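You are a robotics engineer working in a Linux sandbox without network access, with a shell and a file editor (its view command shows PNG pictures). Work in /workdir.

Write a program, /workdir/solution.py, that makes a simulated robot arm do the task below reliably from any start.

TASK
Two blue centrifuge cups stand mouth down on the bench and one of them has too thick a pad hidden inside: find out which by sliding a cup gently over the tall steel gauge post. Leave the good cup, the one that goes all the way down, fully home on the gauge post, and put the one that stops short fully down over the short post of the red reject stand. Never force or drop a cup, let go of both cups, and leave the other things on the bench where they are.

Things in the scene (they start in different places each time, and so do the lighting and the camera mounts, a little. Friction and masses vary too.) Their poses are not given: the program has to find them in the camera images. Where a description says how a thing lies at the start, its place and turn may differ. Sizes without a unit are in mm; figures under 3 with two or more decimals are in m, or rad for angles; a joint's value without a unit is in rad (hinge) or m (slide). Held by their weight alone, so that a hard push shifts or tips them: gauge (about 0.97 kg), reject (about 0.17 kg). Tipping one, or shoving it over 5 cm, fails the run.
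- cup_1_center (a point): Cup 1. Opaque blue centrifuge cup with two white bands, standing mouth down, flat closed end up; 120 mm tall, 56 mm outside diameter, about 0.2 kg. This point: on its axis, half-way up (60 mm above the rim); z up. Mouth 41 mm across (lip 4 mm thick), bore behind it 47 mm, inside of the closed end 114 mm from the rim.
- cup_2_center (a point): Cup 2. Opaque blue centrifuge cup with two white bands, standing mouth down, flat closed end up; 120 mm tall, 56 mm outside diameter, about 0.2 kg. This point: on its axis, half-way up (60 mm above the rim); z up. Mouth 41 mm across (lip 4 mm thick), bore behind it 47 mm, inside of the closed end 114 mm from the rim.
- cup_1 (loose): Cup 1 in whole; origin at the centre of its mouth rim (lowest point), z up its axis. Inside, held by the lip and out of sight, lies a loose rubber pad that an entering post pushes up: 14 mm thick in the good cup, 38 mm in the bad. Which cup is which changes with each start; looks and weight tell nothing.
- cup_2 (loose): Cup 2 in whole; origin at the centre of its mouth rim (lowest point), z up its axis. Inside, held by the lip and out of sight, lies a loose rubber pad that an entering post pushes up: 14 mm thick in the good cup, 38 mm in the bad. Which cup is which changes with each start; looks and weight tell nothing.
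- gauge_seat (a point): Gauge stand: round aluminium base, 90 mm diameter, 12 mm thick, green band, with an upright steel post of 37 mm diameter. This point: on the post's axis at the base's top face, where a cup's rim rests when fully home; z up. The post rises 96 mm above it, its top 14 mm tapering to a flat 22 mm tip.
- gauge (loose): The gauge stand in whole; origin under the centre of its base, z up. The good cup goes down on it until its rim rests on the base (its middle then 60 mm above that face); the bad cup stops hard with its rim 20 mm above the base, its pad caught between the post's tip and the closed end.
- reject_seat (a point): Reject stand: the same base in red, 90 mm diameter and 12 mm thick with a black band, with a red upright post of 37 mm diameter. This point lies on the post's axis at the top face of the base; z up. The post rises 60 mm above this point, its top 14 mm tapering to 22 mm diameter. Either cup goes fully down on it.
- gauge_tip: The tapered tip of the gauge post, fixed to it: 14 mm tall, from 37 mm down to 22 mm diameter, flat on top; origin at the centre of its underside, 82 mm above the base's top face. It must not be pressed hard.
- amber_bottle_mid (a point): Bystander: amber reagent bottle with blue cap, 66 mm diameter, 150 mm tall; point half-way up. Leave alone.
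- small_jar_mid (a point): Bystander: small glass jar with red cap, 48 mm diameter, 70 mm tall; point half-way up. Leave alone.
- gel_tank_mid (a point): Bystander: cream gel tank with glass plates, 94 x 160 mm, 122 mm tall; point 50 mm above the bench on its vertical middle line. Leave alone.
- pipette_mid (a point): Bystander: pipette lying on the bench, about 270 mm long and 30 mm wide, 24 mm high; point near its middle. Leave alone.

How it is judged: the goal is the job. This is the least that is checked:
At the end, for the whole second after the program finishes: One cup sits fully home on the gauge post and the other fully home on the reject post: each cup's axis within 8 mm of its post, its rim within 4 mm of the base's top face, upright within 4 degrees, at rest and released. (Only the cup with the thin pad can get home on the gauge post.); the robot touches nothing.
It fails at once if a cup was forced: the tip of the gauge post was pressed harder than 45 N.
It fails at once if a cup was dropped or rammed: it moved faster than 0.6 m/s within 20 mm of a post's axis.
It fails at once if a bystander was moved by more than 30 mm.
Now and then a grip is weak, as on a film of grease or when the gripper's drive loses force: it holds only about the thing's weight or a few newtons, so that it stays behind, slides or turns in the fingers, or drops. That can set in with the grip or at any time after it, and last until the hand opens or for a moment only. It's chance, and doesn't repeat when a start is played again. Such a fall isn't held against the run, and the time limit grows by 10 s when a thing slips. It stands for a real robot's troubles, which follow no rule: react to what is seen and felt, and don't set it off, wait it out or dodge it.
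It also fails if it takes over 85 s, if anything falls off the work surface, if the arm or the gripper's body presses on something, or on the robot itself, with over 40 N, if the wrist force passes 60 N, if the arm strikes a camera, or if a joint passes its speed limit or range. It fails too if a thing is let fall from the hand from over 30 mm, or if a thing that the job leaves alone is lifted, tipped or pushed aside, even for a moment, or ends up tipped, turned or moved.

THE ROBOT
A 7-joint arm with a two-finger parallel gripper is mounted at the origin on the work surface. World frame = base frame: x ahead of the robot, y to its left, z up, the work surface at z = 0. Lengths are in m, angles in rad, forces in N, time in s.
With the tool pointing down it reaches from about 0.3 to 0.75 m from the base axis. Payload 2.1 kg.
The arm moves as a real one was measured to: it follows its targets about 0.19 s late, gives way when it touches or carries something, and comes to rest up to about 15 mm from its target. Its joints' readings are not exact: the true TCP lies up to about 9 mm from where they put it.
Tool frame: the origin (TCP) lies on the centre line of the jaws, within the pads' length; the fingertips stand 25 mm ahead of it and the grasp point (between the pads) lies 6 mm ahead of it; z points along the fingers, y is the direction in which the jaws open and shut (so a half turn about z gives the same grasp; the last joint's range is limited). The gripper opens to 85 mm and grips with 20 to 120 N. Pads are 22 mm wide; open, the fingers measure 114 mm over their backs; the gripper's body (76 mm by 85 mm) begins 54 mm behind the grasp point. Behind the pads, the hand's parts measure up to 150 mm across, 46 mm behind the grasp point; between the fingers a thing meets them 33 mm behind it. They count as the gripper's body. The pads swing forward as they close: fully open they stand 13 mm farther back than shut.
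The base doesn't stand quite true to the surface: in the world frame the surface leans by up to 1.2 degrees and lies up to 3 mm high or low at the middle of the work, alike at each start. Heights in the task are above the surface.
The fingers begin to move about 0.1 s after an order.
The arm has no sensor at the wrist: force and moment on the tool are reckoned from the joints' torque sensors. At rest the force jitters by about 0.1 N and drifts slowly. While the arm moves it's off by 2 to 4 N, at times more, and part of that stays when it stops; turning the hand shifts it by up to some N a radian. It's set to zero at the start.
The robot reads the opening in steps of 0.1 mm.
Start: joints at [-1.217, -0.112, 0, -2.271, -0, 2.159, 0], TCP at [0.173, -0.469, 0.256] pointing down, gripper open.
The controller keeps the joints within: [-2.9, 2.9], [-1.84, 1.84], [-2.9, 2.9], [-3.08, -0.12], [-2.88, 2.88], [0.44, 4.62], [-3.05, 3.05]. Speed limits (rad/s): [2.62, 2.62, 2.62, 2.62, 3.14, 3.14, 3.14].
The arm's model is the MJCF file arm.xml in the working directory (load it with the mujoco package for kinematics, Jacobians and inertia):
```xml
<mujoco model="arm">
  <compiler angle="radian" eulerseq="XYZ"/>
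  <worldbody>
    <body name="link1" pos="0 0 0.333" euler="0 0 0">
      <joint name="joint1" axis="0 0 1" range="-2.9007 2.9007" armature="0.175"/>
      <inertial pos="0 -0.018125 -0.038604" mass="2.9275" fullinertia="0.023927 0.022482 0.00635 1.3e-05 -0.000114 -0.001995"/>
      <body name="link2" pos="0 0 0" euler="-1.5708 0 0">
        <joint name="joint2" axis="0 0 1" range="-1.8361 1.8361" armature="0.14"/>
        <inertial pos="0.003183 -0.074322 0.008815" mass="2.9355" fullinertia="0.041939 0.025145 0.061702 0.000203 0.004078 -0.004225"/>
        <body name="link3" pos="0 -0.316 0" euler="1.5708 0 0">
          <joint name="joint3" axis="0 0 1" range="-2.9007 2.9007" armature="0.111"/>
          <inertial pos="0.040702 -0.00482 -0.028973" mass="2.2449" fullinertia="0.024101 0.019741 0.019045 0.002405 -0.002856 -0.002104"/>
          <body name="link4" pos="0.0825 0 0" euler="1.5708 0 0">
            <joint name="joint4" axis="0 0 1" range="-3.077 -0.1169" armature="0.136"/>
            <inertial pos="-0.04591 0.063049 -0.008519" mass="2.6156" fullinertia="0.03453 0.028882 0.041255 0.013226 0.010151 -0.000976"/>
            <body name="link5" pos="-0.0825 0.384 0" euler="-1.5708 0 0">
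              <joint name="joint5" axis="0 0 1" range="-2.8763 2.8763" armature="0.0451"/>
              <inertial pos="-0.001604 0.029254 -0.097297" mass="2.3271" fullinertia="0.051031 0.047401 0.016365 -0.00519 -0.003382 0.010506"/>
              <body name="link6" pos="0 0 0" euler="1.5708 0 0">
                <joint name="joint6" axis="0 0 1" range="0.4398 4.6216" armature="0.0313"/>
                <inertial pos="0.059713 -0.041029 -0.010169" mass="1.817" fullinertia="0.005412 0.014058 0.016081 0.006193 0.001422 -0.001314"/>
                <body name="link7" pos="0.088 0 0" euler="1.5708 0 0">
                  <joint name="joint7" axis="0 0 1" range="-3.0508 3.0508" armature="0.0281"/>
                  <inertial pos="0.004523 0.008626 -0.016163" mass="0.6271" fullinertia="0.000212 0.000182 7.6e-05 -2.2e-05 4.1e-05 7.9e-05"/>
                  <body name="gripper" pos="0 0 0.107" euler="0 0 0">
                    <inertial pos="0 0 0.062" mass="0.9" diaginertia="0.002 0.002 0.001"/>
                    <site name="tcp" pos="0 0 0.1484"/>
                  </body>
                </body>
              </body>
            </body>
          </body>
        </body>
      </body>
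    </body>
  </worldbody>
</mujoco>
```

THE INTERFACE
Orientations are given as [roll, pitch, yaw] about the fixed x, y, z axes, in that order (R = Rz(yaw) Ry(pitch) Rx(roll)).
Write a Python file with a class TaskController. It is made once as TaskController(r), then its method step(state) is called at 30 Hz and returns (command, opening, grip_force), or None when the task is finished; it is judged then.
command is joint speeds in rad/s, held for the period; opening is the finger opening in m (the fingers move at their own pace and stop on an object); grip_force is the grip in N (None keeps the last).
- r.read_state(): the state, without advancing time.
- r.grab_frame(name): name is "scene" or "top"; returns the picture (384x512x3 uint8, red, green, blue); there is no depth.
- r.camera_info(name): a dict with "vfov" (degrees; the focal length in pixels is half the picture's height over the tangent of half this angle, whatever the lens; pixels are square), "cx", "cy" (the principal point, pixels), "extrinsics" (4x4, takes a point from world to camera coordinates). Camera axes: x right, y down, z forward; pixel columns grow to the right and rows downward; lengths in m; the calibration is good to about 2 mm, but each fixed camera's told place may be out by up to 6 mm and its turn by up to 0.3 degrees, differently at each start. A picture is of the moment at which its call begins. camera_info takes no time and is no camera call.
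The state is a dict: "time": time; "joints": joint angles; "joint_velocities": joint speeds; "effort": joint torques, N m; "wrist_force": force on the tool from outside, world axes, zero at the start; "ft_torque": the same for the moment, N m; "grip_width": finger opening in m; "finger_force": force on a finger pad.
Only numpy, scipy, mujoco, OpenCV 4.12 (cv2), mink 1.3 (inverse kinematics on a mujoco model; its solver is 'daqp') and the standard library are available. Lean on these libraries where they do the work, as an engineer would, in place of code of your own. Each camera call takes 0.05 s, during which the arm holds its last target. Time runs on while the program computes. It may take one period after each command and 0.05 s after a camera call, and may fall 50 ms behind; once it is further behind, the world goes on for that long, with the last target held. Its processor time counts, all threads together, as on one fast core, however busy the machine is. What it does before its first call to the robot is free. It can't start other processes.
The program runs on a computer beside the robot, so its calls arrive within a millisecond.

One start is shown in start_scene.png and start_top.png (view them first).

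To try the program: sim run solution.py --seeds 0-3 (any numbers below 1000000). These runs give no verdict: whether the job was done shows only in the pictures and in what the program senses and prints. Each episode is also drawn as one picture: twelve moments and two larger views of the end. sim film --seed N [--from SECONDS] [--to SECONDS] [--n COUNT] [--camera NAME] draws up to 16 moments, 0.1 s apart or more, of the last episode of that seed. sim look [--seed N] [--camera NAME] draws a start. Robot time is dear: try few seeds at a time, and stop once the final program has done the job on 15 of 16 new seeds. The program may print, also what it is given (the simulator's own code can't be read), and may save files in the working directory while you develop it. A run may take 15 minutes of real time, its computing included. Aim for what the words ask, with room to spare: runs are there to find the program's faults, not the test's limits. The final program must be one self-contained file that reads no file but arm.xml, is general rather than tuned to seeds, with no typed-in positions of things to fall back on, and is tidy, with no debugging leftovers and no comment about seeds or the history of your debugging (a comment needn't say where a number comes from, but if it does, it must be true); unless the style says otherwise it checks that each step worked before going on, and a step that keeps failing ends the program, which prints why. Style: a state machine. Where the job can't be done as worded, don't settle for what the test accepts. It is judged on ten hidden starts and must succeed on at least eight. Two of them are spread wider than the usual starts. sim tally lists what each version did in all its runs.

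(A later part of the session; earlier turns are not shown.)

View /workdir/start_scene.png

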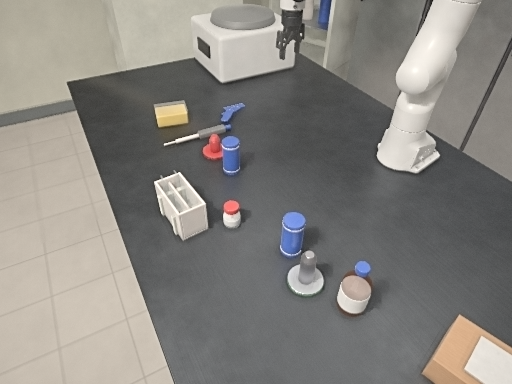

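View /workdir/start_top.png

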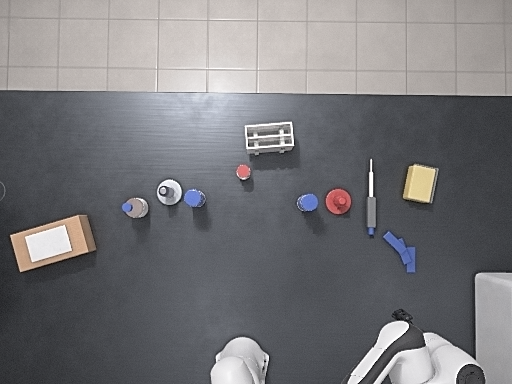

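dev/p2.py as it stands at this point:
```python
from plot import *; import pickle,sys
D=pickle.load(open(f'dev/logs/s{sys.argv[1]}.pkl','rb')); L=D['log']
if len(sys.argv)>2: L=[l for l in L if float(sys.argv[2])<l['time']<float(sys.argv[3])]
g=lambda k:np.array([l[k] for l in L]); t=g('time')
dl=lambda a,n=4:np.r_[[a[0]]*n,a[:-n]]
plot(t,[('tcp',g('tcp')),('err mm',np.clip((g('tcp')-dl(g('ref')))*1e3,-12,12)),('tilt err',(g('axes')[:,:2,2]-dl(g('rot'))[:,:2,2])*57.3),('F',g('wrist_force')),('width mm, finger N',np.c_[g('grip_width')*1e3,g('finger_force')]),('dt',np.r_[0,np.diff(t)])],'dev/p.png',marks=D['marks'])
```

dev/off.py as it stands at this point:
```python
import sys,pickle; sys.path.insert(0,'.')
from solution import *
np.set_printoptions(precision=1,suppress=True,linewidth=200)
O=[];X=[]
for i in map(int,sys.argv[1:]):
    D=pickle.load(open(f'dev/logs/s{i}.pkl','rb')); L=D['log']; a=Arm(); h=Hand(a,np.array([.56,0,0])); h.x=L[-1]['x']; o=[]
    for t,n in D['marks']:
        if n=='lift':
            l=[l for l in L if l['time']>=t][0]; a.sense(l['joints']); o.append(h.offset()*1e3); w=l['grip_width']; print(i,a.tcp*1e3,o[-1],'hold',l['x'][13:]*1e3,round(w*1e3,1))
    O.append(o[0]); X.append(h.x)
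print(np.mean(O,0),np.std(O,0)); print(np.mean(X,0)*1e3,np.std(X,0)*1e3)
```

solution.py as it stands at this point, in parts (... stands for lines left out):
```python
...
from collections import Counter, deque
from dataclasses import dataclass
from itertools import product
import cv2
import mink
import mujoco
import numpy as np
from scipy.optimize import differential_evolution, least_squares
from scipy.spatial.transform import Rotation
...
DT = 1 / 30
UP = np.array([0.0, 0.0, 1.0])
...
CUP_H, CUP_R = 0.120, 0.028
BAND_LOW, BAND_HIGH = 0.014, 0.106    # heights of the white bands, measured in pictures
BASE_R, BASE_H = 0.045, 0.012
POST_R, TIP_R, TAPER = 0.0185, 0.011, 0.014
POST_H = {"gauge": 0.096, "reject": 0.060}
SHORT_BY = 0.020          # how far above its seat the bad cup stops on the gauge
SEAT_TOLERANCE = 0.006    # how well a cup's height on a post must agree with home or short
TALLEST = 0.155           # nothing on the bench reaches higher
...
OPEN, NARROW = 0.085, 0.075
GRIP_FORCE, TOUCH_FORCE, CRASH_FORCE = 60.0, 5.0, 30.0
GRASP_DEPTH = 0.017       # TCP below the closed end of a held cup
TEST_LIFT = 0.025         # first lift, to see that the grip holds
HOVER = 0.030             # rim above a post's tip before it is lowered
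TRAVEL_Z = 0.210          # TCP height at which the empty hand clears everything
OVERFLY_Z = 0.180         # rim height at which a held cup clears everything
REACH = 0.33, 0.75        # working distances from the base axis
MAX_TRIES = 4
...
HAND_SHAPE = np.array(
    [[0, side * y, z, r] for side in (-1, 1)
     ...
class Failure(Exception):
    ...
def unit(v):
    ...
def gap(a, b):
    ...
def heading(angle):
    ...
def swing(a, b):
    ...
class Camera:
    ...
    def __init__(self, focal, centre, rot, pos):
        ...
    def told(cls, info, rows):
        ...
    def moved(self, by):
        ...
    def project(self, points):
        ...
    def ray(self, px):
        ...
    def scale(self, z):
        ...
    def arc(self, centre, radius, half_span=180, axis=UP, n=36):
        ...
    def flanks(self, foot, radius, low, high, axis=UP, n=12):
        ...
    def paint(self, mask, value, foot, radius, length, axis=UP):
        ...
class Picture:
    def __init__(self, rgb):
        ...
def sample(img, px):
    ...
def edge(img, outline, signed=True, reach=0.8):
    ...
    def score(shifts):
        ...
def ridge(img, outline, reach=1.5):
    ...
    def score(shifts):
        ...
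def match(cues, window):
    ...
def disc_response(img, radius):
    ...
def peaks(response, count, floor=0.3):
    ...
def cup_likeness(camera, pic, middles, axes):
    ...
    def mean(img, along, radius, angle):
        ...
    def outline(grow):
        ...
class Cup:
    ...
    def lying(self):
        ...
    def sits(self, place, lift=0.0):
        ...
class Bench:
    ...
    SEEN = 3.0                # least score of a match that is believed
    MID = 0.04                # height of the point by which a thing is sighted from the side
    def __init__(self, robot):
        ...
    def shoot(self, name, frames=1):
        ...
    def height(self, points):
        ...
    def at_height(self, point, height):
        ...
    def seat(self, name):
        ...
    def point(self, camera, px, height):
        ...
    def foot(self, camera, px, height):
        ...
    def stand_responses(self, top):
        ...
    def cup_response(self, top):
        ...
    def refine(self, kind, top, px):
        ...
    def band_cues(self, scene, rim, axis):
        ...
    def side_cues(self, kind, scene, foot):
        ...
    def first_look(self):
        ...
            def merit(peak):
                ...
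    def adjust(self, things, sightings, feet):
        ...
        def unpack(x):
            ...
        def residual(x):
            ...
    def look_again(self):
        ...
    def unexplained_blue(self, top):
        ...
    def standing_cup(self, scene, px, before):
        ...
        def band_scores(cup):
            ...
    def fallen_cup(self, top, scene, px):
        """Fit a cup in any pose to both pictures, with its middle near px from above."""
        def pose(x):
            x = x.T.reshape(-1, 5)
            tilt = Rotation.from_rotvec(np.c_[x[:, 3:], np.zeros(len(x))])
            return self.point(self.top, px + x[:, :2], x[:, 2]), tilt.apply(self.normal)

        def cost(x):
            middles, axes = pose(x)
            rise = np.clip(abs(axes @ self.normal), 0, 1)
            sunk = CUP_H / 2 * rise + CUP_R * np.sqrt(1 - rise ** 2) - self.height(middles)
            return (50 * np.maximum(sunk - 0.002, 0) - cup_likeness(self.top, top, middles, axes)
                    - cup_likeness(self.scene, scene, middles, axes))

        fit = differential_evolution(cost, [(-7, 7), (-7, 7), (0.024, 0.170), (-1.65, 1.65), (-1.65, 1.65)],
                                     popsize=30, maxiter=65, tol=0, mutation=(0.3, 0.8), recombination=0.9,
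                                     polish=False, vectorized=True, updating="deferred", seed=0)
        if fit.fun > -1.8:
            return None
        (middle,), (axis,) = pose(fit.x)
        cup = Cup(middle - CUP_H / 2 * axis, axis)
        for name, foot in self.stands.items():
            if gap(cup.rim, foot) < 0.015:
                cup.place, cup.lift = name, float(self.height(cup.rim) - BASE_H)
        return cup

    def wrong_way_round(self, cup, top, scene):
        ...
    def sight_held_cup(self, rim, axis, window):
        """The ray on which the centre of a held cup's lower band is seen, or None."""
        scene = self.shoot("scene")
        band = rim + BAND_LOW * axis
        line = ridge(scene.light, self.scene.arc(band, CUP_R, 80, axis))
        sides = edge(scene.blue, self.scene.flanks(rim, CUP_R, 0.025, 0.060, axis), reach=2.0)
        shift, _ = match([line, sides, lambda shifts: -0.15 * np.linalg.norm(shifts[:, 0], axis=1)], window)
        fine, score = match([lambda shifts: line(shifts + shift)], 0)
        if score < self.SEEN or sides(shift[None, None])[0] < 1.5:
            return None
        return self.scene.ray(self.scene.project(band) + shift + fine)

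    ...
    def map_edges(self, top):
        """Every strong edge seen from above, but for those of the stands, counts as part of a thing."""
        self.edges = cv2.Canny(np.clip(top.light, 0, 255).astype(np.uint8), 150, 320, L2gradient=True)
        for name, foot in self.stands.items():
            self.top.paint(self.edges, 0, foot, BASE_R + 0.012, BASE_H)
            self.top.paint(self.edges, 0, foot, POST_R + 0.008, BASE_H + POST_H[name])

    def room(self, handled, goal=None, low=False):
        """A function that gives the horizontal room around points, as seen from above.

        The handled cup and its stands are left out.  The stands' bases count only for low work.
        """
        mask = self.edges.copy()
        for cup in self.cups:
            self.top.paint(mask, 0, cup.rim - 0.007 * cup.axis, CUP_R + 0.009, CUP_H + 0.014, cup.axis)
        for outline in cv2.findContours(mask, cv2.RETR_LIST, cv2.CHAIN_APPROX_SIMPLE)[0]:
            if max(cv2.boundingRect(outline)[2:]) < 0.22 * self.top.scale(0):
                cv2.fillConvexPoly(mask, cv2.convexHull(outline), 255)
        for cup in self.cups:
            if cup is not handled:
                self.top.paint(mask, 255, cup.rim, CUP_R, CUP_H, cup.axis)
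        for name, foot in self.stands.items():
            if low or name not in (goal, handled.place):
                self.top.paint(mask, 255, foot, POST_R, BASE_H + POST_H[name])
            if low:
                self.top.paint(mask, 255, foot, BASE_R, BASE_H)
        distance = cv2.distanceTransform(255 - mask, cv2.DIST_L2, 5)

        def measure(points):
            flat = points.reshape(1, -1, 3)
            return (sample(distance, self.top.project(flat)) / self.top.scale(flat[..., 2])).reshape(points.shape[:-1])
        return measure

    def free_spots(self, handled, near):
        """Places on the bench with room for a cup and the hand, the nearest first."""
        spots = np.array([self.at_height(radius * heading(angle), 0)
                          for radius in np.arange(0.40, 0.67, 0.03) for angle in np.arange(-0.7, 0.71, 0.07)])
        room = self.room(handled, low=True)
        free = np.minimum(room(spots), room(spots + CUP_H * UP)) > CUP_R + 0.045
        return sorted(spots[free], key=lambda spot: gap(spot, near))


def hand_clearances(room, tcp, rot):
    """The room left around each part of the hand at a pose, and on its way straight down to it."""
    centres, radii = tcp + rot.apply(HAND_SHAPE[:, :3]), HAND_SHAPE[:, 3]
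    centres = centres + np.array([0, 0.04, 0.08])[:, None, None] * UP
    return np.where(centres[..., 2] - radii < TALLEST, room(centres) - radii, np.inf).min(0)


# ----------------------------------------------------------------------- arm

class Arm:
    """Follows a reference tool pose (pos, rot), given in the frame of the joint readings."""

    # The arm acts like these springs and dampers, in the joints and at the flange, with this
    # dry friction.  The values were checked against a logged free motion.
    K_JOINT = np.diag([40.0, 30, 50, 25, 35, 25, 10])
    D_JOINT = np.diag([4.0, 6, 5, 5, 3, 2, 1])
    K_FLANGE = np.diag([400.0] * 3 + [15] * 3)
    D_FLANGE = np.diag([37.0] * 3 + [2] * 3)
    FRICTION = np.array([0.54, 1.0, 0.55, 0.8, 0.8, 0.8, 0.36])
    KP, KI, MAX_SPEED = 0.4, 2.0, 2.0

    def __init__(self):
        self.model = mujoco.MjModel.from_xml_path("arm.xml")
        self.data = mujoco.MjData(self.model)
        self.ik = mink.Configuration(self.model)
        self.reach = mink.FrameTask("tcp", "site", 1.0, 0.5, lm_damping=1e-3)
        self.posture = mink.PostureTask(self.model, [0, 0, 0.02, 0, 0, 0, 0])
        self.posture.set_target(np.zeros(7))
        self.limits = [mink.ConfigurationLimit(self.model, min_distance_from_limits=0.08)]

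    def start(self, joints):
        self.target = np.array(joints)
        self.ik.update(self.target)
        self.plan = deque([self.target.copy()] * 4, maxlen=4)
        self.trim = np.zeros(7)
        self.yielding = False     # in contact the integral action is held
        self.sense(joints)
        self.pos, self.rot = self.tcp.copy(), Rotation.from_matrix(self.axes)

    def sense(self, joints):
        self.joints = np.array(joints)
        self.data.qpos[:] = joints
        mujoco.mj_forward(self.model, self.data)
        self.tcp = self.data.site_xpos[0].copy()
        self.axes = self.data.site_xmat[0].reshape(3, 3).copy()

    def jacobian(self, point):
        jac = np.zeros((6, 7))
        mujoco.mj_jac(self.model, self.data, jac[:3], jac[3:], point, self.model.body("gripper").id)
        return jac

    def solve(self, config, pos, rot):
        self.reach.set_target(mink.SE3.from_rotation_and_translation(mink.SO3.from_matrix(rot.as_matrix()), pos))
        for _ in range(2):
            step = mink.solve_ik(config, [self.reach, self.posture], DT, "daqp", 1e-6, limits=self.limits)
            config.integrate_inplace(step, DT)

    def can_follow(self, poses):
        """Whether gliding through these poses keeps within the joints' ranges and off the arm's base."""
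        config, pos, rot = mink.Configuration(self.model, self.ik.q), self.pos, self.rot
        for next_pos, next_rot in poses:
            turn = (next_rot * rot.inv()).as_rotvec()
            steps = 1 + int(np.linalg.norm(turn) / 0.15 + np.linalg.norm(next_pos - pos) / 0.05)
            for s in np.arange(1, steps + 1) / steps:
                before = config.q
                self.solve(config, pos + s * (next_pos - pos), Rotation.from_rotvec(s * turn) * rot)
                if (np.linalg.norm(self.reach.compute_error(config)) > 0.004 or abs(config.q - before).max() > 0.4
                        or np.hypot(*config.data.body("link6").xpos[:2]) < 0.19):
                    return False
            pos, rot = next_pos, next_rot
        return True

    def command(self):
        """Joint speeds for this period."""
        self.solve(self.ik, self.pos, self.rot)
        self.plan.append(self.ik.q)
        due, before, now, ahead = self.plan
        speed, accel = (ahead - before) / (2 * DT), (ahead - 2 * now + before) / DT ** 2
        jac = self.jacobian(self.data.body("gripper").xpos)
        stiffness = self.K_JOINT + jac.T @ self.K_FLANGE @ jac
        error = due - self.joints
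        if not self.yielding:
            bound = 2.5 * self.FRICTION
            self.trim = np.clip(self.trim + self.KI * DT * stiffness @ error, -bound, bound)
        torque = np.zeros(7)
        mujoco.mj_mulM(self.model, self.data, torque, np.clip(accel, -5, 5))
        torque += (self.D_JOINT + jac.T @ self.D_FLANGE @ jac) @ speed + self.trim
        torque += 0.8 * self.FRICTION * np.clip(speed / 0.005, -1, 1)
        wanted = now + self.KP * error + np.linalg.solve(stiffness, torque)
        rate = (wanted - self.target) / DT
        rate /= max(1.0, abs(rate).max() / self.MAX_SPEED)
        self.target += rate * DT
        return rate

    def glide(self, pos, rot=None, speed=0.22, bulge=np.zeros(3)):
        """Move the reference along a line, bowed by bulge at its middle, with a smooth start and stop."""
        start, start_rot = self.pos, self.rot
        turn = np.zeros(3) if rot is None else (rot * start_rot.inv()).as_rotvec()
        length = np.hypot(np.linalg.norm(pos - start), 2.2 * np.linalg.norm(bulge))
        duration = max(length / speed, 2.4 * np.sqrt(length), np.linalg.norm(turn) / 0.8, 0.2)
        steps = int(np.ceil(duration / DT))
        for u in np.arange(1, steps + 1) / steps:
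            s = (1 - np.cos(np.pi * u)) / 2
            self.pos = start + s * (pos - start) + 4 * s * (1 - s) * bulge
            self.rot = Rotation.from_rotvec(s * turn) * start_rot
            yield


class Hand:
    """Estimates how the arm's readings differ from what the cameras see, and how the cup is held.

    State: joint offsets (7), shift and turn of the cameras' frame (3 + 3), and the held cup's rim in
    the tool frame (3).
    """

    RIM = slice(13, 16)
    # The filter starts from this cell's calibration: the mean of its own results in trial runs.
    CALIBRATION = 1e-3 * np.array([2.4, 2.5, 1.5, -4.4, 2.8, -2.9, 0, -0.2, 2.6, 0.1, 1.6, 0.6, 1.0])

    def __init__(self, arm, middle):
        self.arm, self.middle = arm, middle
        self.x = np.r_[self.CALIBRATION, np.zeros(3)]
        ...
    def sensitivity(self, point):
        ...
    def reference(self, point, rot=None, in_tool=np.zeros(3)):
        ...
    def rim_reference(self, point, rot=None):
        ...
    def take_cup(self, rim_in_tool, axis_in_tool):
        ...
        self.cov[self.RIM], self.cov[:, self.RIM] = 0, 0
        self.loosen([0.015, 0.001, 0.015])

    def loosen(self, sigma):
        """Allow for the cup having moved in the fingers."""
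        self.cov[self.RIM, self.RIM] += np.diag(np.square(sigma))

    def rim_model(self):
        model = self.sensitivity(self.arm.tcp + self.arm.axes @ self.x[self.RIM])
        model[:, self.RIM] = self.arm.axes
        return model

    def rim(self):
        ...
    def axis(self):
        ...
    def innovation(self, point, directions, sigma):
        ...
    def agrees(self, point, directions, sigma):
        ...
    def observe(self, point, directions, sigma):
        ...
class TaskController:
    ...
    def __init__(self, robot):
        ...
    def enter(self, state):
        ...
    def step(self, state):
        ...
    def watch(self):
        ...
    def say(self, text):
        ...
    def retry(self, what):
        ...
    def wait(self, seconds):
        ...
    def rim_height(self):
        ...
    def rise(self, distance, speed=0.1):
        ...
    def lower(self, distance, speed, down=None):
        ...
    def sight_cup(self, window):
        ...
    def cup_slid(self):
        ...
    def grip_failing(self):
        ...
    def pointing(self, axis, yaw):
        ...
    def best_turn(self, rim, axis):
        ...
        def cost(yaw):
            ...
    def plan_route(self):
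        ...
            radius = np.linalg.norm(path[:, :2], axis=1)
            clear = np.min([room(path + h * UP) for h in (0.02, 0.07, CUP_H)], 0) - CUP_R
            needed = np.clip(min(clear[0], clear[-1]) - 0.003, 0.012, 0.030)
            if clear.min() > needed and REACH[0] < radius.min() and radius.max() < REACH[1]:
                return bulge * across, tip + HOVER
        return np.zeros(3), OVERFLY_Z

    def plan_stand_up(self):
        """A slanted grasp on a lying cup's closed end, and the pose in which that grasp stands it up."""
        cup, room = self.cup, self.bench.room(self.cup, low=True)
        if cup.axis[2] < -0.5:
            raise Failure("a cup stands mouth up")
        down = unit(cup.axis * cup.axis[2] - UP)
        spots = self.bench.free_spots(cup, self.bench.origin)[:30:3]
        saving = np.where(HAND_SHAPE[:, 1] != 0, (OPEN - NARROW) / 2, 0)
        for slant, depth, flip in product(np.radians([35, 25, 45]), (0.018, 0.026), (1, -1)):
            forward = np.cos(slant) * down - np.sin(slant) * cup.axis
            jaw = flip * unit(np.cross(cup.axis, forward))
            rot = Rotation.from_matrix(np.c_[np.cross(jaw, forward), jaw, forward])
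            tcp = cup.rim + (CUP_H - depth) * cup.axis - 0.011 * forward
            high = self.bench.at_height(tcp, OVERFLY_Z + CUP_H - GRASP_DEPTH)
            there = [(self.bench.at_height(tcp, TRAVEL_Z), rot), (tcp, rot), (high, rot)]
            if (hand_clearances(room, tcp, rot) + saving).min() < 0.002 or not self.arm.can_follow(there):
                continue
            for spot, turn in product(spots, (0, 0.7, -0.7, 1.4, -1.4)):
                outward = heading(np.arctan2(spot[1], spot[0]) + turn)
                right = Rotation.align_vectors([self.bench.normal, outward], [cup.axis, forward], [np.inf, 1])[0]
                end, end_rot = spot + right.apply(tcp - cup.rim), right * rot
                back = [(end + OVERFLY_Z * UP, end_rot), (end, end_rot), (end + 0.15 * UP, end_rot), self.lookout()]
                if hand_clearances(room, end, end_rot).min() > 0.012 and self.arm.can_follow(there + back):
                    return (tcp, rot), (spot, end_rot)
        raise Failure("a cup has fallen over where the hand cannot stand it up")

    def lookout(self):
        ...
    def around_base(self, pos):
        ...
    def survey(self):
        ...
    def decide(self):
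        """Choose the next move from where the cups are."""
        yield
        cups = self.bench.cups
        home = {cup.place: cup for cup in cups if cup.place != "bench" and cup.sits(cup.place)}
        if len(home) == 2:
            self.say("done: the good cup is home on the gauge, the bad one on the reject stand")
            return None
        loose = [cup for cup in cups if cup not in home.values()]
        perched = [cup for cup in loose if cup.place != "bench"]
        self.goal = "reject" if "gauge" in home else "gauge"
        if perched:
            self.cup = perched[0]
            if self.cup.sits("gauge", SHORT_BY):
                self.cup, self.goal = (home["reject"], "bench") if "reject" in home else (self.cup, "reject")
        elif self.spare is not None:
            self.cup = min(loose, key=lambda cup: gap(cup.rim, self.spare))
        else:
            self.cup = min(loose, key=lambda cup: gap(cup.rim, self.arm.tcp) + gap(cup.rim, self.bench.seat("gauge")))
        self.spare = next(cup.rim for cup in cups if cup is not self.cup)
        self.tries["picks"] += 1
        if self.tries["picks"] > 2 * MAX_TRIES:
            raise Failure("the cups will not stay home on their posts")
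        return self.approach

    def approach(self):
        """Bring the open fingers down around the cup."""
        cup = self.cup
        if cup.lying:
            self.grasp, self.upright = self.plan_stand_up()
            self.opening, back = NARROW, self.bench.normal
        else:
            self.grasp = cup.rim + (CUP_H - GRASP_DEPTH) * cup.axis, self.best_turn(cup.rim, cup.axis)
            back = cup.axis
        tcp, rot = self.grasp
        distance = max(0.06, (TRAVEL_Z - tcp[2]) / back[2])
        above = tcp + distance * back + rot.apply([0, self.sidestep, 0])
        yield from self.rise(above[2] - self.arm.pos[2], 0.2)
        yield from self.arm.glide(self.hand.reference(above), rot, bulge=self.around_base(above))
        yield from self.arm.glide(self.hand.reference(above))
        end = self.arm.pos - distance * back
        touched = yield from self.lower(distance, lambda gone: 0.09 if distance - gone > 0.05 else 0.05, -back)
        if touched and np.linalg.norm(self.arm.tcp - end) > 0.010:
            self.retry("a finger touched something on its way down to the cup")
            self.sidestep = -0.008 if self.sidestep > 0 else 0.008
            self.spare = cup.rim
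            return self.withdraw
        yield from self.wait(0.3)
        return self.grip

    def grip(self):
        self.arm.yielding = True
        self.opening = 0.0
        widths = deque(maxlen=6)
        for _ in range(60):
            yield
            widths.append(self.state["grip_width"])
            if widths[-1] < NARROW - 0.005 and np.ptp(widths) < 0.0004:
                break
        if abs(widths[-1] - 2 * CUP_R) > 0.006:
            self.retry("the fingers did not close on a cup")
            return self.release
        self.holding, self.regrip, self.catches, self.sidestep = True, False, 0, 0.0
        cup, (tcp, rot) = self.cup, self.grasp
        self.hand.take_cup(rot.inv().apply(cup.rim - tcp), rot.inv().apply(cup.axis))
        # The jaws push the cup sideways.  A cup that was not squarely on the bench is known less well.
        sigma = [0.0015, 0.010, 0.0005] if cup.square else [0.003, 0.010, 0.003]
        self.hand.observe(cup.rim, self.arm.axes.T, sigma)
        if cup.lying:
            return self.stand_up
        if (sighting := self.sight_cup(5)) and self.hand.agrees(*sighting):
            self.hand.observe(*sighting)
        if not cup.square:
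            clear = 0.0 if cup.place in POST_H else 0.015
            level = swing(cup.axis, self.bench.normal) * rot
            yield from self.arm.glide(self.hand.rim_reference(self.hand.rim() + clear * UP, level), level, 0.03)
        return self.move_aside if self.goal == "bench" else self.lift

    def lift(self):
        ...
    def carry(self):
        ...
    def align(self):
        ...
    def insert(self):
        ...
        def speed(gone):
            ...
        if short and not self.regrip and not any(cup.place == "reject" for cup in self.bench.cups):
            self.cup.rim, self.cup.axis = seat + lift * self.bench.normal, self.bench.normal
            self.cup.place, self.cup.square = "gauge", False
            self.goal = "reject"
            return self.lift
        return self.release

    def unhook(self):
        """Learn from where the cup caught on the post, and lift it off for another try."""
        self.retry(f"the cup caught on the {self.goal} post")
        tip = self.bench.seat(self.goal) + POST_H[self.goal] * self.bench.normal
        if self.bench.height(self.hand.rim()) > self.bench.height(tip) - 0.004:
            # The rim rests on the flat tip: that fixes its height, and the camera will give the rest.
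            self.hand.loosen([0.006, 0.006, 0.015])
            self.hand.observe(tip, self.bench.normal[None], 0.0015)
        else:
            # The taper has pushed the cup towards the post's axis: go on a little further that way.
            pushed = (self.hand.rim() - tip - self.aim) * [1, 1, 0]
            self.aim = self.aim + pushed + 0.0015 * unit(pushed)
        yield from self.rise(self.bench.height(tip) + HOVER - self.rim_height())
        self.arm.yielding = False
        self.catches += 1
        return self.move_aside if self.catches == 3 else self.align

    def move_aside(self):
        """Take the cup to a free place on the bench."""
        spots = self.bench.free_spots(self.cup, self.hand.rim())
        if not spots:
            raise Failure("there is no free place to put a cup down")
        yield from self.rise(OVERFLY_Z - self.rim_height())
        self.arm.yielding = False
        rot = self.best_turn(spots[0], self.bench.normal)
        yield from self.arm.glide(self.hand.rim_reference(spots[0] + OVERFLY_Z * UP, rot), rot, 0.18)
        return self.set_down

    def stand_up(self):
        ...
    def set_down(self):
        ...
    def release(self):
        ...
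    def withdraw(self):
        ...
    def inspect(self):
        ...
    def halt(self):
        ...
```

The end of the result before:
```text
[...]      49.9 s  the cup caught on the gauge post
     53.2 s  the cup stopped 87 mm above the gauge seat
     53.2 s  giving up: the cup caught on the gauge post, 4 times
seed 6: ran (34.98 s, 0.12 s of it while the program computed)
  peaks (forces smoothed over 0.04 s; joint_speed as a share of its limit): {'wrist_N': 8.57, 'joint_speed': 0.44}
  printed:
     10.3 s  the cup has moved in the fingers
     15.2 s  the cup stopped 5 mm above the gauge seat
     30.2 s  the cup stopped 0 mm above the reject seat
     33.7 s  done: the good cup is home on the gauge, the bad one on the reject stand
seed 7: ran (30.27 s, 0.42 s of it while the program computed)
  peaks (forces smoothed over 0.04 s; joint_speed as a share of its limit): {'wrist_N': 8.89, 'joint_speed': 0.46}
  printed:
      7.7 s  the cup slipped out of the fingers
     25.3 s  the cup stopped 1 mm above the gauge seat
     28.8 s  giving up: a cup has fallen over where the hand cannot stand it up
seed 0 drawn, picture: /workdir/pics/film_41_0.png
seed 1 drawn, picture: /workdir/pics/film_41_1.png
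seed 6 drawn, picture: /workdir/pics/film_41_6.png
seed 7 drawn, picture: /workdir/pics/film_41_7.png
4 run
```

```bash
cd /workdir; cp dev/logs/s7.pkl dev/drops/c7.pkl; cp dev/logs/s1.pkl dev/drops/c1.pkl; python dev/p2.py 1 28 54; python - <<'E'
import pickle,cv2,numpy as np
F=[f for f in pickle.load(open('dev/logs/s1.pkl','rb'))['frames'] if f[0]>30 and f[1]=='scene']
o=[]
for f in F[:12]:
    im=cv2.resize(f[2][70:240,160:330,::-1],None,fx=1.9,fy=1.9,interpolation=cv2.INTER_CUBIC); cv2.putText(im,'%.1f %s'%(f[0],f[4]),(3,15),0,.5,(0,255,255)); o.append(im)
while len(o)%6:o.append(o[0]*0)
cv2.imwrite('dev/z.png',np.vstack([np.hstack(o[i:i+6]) for i in range(0,len(o),6)]))
E
```

View /workdir/dev/z.png

View /workdir/dev/p.png

View /workdir/pics/film_41_7.png

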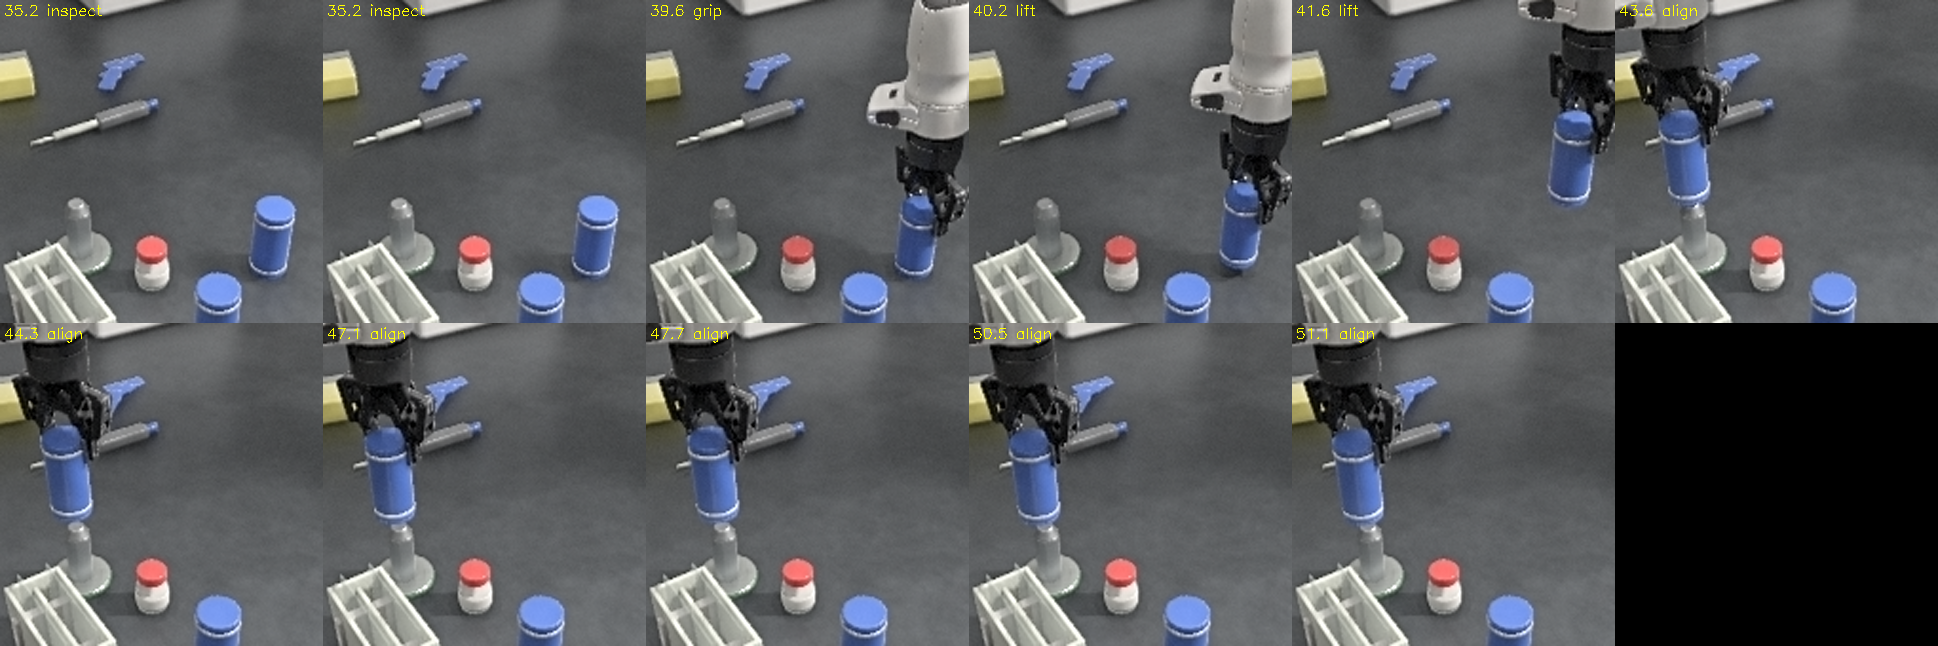

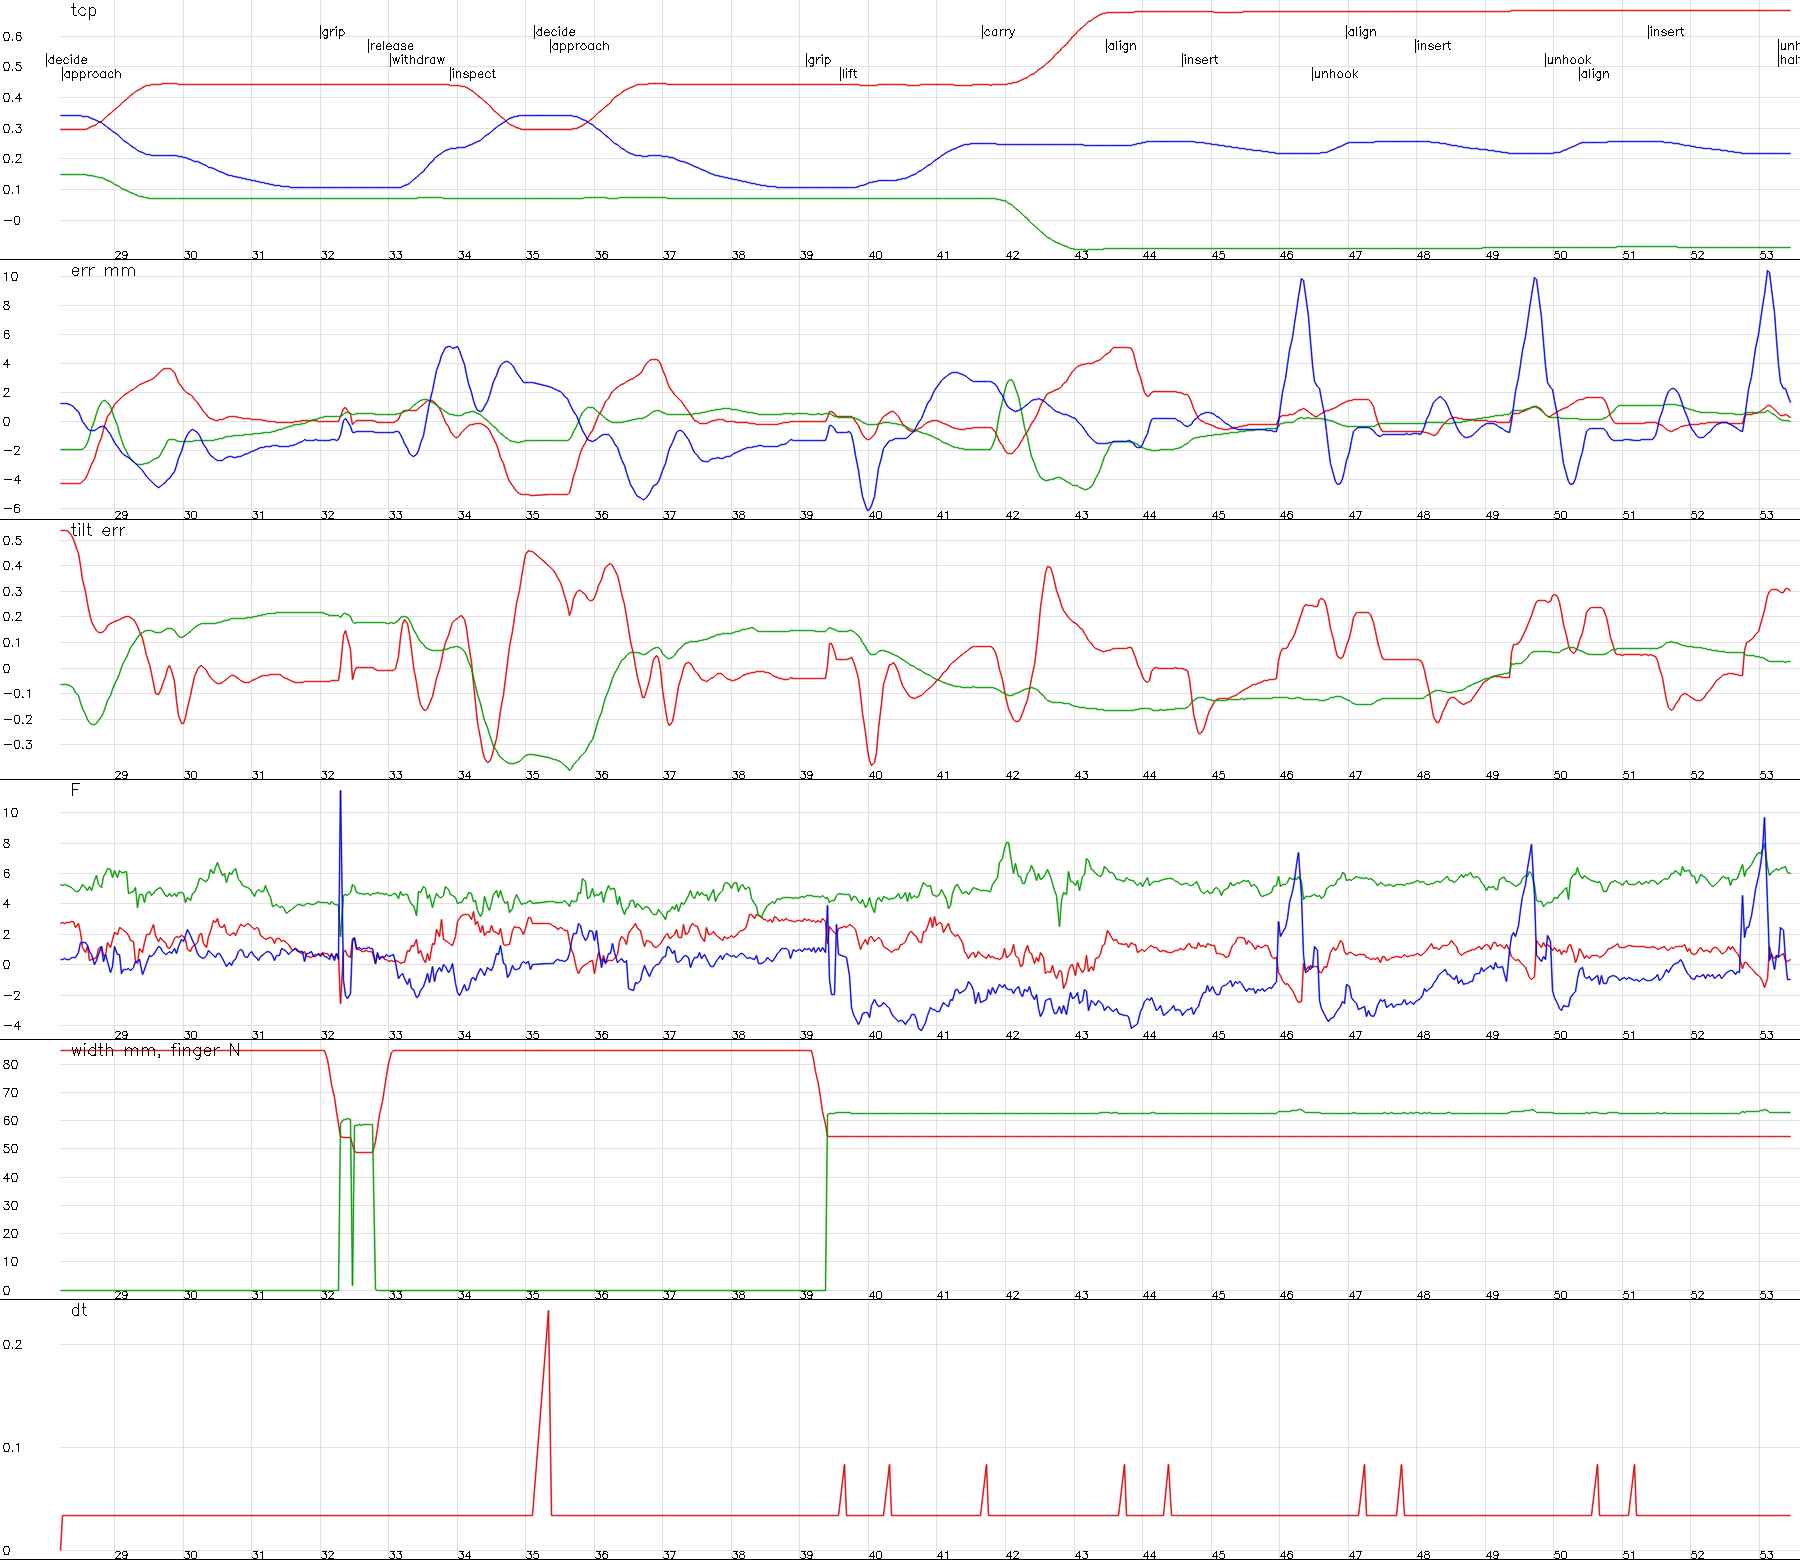

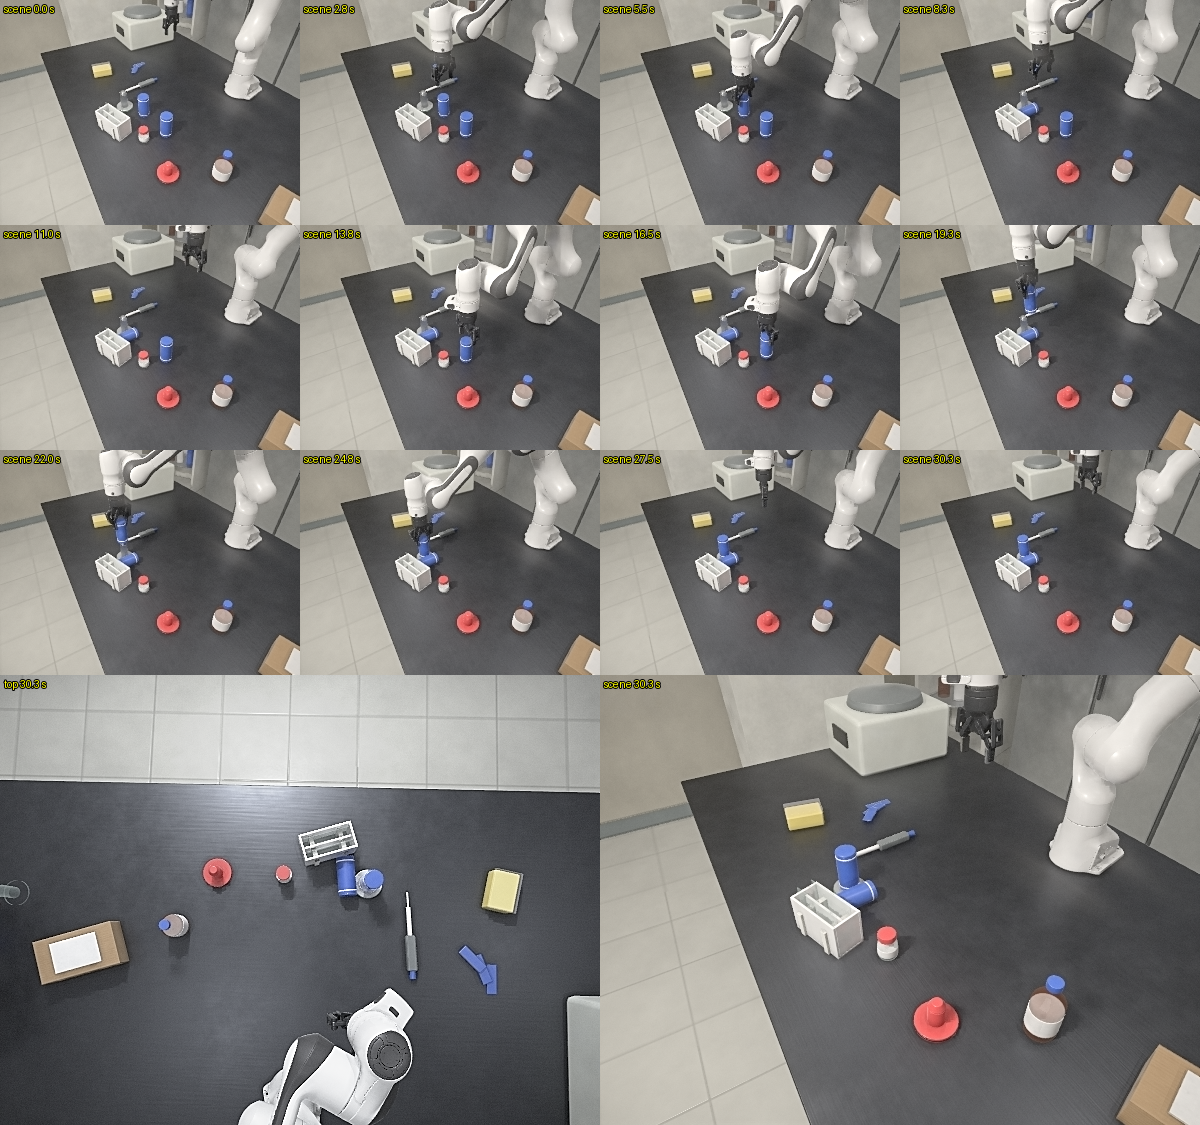

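```bash
cd /workdir; python - <<'E'
s=open('solution.py').read()
def rep(a,b):
    global s
    assert s.count(a)==1,(s.count(a),a); s=s.replace(a,b)
rep('''    RIM = slice(13, 16)
''','''    SHIFT, RIM = slice(7, 10), slice(13, 16)
''')
rep('''    def rim_model(self):''','''    def doubt(self):
        """Allow for the hand not being where it was thought to be."""
        self.cov[self.SHIFT, self.SHIFT] += 0.005 ** 2 * np.eye(3)

    def rim_model(self):''')
rep('''            self.spare = cup.rim
''','''            self.hand.doubt()
            self.spare = cup.rim
''')
rep('''            self.retry("the fingers did not close on a cup")
''','''            self.retry("the fingers did not close on a cup")
            self.hand.doubt()
''')
a=s.index("    def unhook"); b=s.index("    def move_aside")
s=s[:a]+'''    def unhook(self):
        """Learn from where the cup caught on the post, and lift it off for another try."""
        self.catches += 1
        tip = self.bench.seat(self.goal) + POST_H[self.goal] * self.bench.normal
        if self.catches > 1 or self.rim_height() > self.bench.height(tip) - 0.004:
            # The rim rests on the flat tip: that fixes its height, and the camera will give the rest.
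            self.hand.doubt()
            self.hand.loosen([0.005, 0.0, 0.015])
            self.hand.observe(tip, self.bench.normal[None], 0.0015)
            self.aim = np.zeros(3)
        else:
            # The taper has pushed the cup towards the post's axis: go on a little further that way.
            pushed = (self.hand.rim() - tip) * [1, 1, 0]
            self.aim = pushed + 0.0015 * unit(pushed)
        yield from self.rise(self.bench.height(tip) + HOVER - self.rim_height())
        self.arm.yielding = False
        if self.catches < MAX_TRIES:
            return self.align
        self.retry(f"the cup will not go on the {self.goal} post")
        return self.move_aside

'''+s[b:]
rep("if self.catches > 1 or self.rim_height()","if self.catches == 2 or self.rim_height()")
rep('''            pushed = (self.hand.rim() - tip) * [1, 1, 0]
            self.aim = pushed + 0.0015 * unit(pushed)
''','''            pushed = (self.hand.rim() - tip - self.aim) * [1, 1, 0]
            self.aim = self.aim + pushed + 0.0015 * unit(pushed)
''')
# bases only matter for putting a cup down
rep('''        The handled cup and its stands are left out.  The stands' bases count only for low work.
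''','''        The handled cup is left out, and so are the posts that it comes from and goes to.
        The stands' bases, which the fingers pass over, count only when asked for.
''')
rep("def room(self, handled, goal=None, low=False):","def room(self, handled, goal=None, bases=False):")
rep("if low or name not in (goal, handled.place):","if name not in (goal, handled.place):")
rep("            if low:\n","            if bases:\n")
rep("room = self.room(handled, low=True)","room = self.room(handled, bases=True)")
rep('''        """A slanted grasp on a lying cup's closed end, and the pose in which that grasp stands it up."""
        cup, room = self.cup, self.bench.room(self.cup, low=True)
        if cup.axis[2] < -0.5:
            raise Failure("a cup stands mouth up")
''','''        """A slanted grasp on a lying cup's closed end and the pose that stands it up, or None."""
        if cup.axis[2] < -0.5:
            raise Failure("a cup stands mouth up")
        room = self.bench.room(cup)
''')
rep("def plan_stand_up(self):","def plan_stand_up(self, cup):")
rep('''        raise Failure("a cup has fallen over where the hand cannot stand it up")

    def lookout''','''        return None

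    def lookout''')
rep('''        loose = [cup for cup in cups if cup not in home.values()]
''','''        loose = [cup for cup in cups if cup not in home.values() and not cup.lying]
        fallen = [cup for cup in cups if cup.lying]
''')
rep('''        if perched:
            self.cup = perched[0]
''','''        if fallen and (plan := self.plan_stand_up(fallen[0])):
            self.cup, (self.grasp, self.upright) = fallen[0], plan
        elif not loose:
            raise Failure("a cup has fallen over where the hand cannot stand it up")
        elif perched:
            self.cup = perched[0]
''')
rep('''            self.grasp, self.upright = self.plan_stand_up()
''','')
open('solution.py','w').write(s)
E
cat > dev/t6.py <<'E'
import sys,pickle,time,glob; sys.path.insert(0,'.')
import solution as S; from solution import *
np.set_printoptions(precision=3,suppress=True,linewidth=200)
class R:
    def __init__(s,D): s.D=D; s.t=0
    def grab_frame(s,n): return [x for x in s.D['frames'] if x[1]==n and x[0]>=s.t][0][2]
    def camera_info(s,n): return s.D['info'][n]
    def read_state(s): return s.D['log'][0]
tops=lambda D:[x[0] for x in D['frames'] if x[1]=='top'][2::2]
for f in ('c7','a2','a0','b0'):
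    D=pickle.load(open(f'dev/drops/{f}.pkl','rb')); r=R(D); c=TaskController(r); b=c.bench; b.first_look(); r.t=tops(D)[0]; b.look_again(); k=b.cups[1]
    c.arm.pos,c.arm.rot=c.lookout(); c.arm.ik.update(np.array([0,-.6,0,-2.6,0,2,0])); [c.arm.solve(c.arm.ik,c.arm.pos,c.arm.rot) for _ in range(20)]
    t=time.time(); p=c.plan_stand_up(k); print(f,k.rim,k.axis,p and (p[0][0],p[0][1].as_matrix()[:,2],p[1][0]),time.time()-t)
for lo,hi in ((.014,.106),(.015,.106),(.016,.1065),(.017,.1075)):
    S.BAND_LOW,S.BAND_HIGH=lo,hi; o=[]
    for f in [f'dev/logs/s{i}.pkl' for i in (0,1,3,4,5,6,7,8,9)]+['dev/drops/a7.pkl']:
        D=pickle.load(open(f,'rb')); r=R(D); b=Bench(r); b.first_look(); r.t=tops(D)[-1]; b.look_again(); o+=[round(k.lift*1e3) for k in b.cups if k.place!='bench']
    print(lo,hi,o)
E
python dev/t6.py
```

```text
c7 [ 0.713 -0.136  0.03 ] [-0.995 -0.095  0.011] None 0.03927493095397949
a2 [0.678 0.017 0.03 ] [ 0.435  0.9   -0.021] None 0.03151273727416992
a0 [0.39  0.054 0.027] [-1.    -0.015  0.013] None 0.0383763313293457
b0 [ 0.387 -0.082  0.027] [ 0.153 -0.987  0.037] (array([ 0.403, -0.187,  0.041]), array([-0.06 ,  0.385, -0.921]), array([0.52, 0.  , 0.  ])) 0.5207598209381104
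0.014 0.106 [2, 2, 0, 0, 2, 2, 0, 2, 2, 2, 0, 0, 0, 2, 0, 2, 22]
0.015 0.106 [2, 2, 0, 0, 2, 2, 0, 2, 2, 2, 0, 0, 0, 0, 0, 2, 20]
0.016 0.1065 [2, 0, 0, 0, 0, 2, 0, 0, 2, 2, 0, 0, 0, 0, 0, 2, 20]
0.017 0.1075 [0, 0, 0, 0, 0, 0, 0, 0, 0, 2, -2, 0, 0, 0, 0, 0, 20]
```

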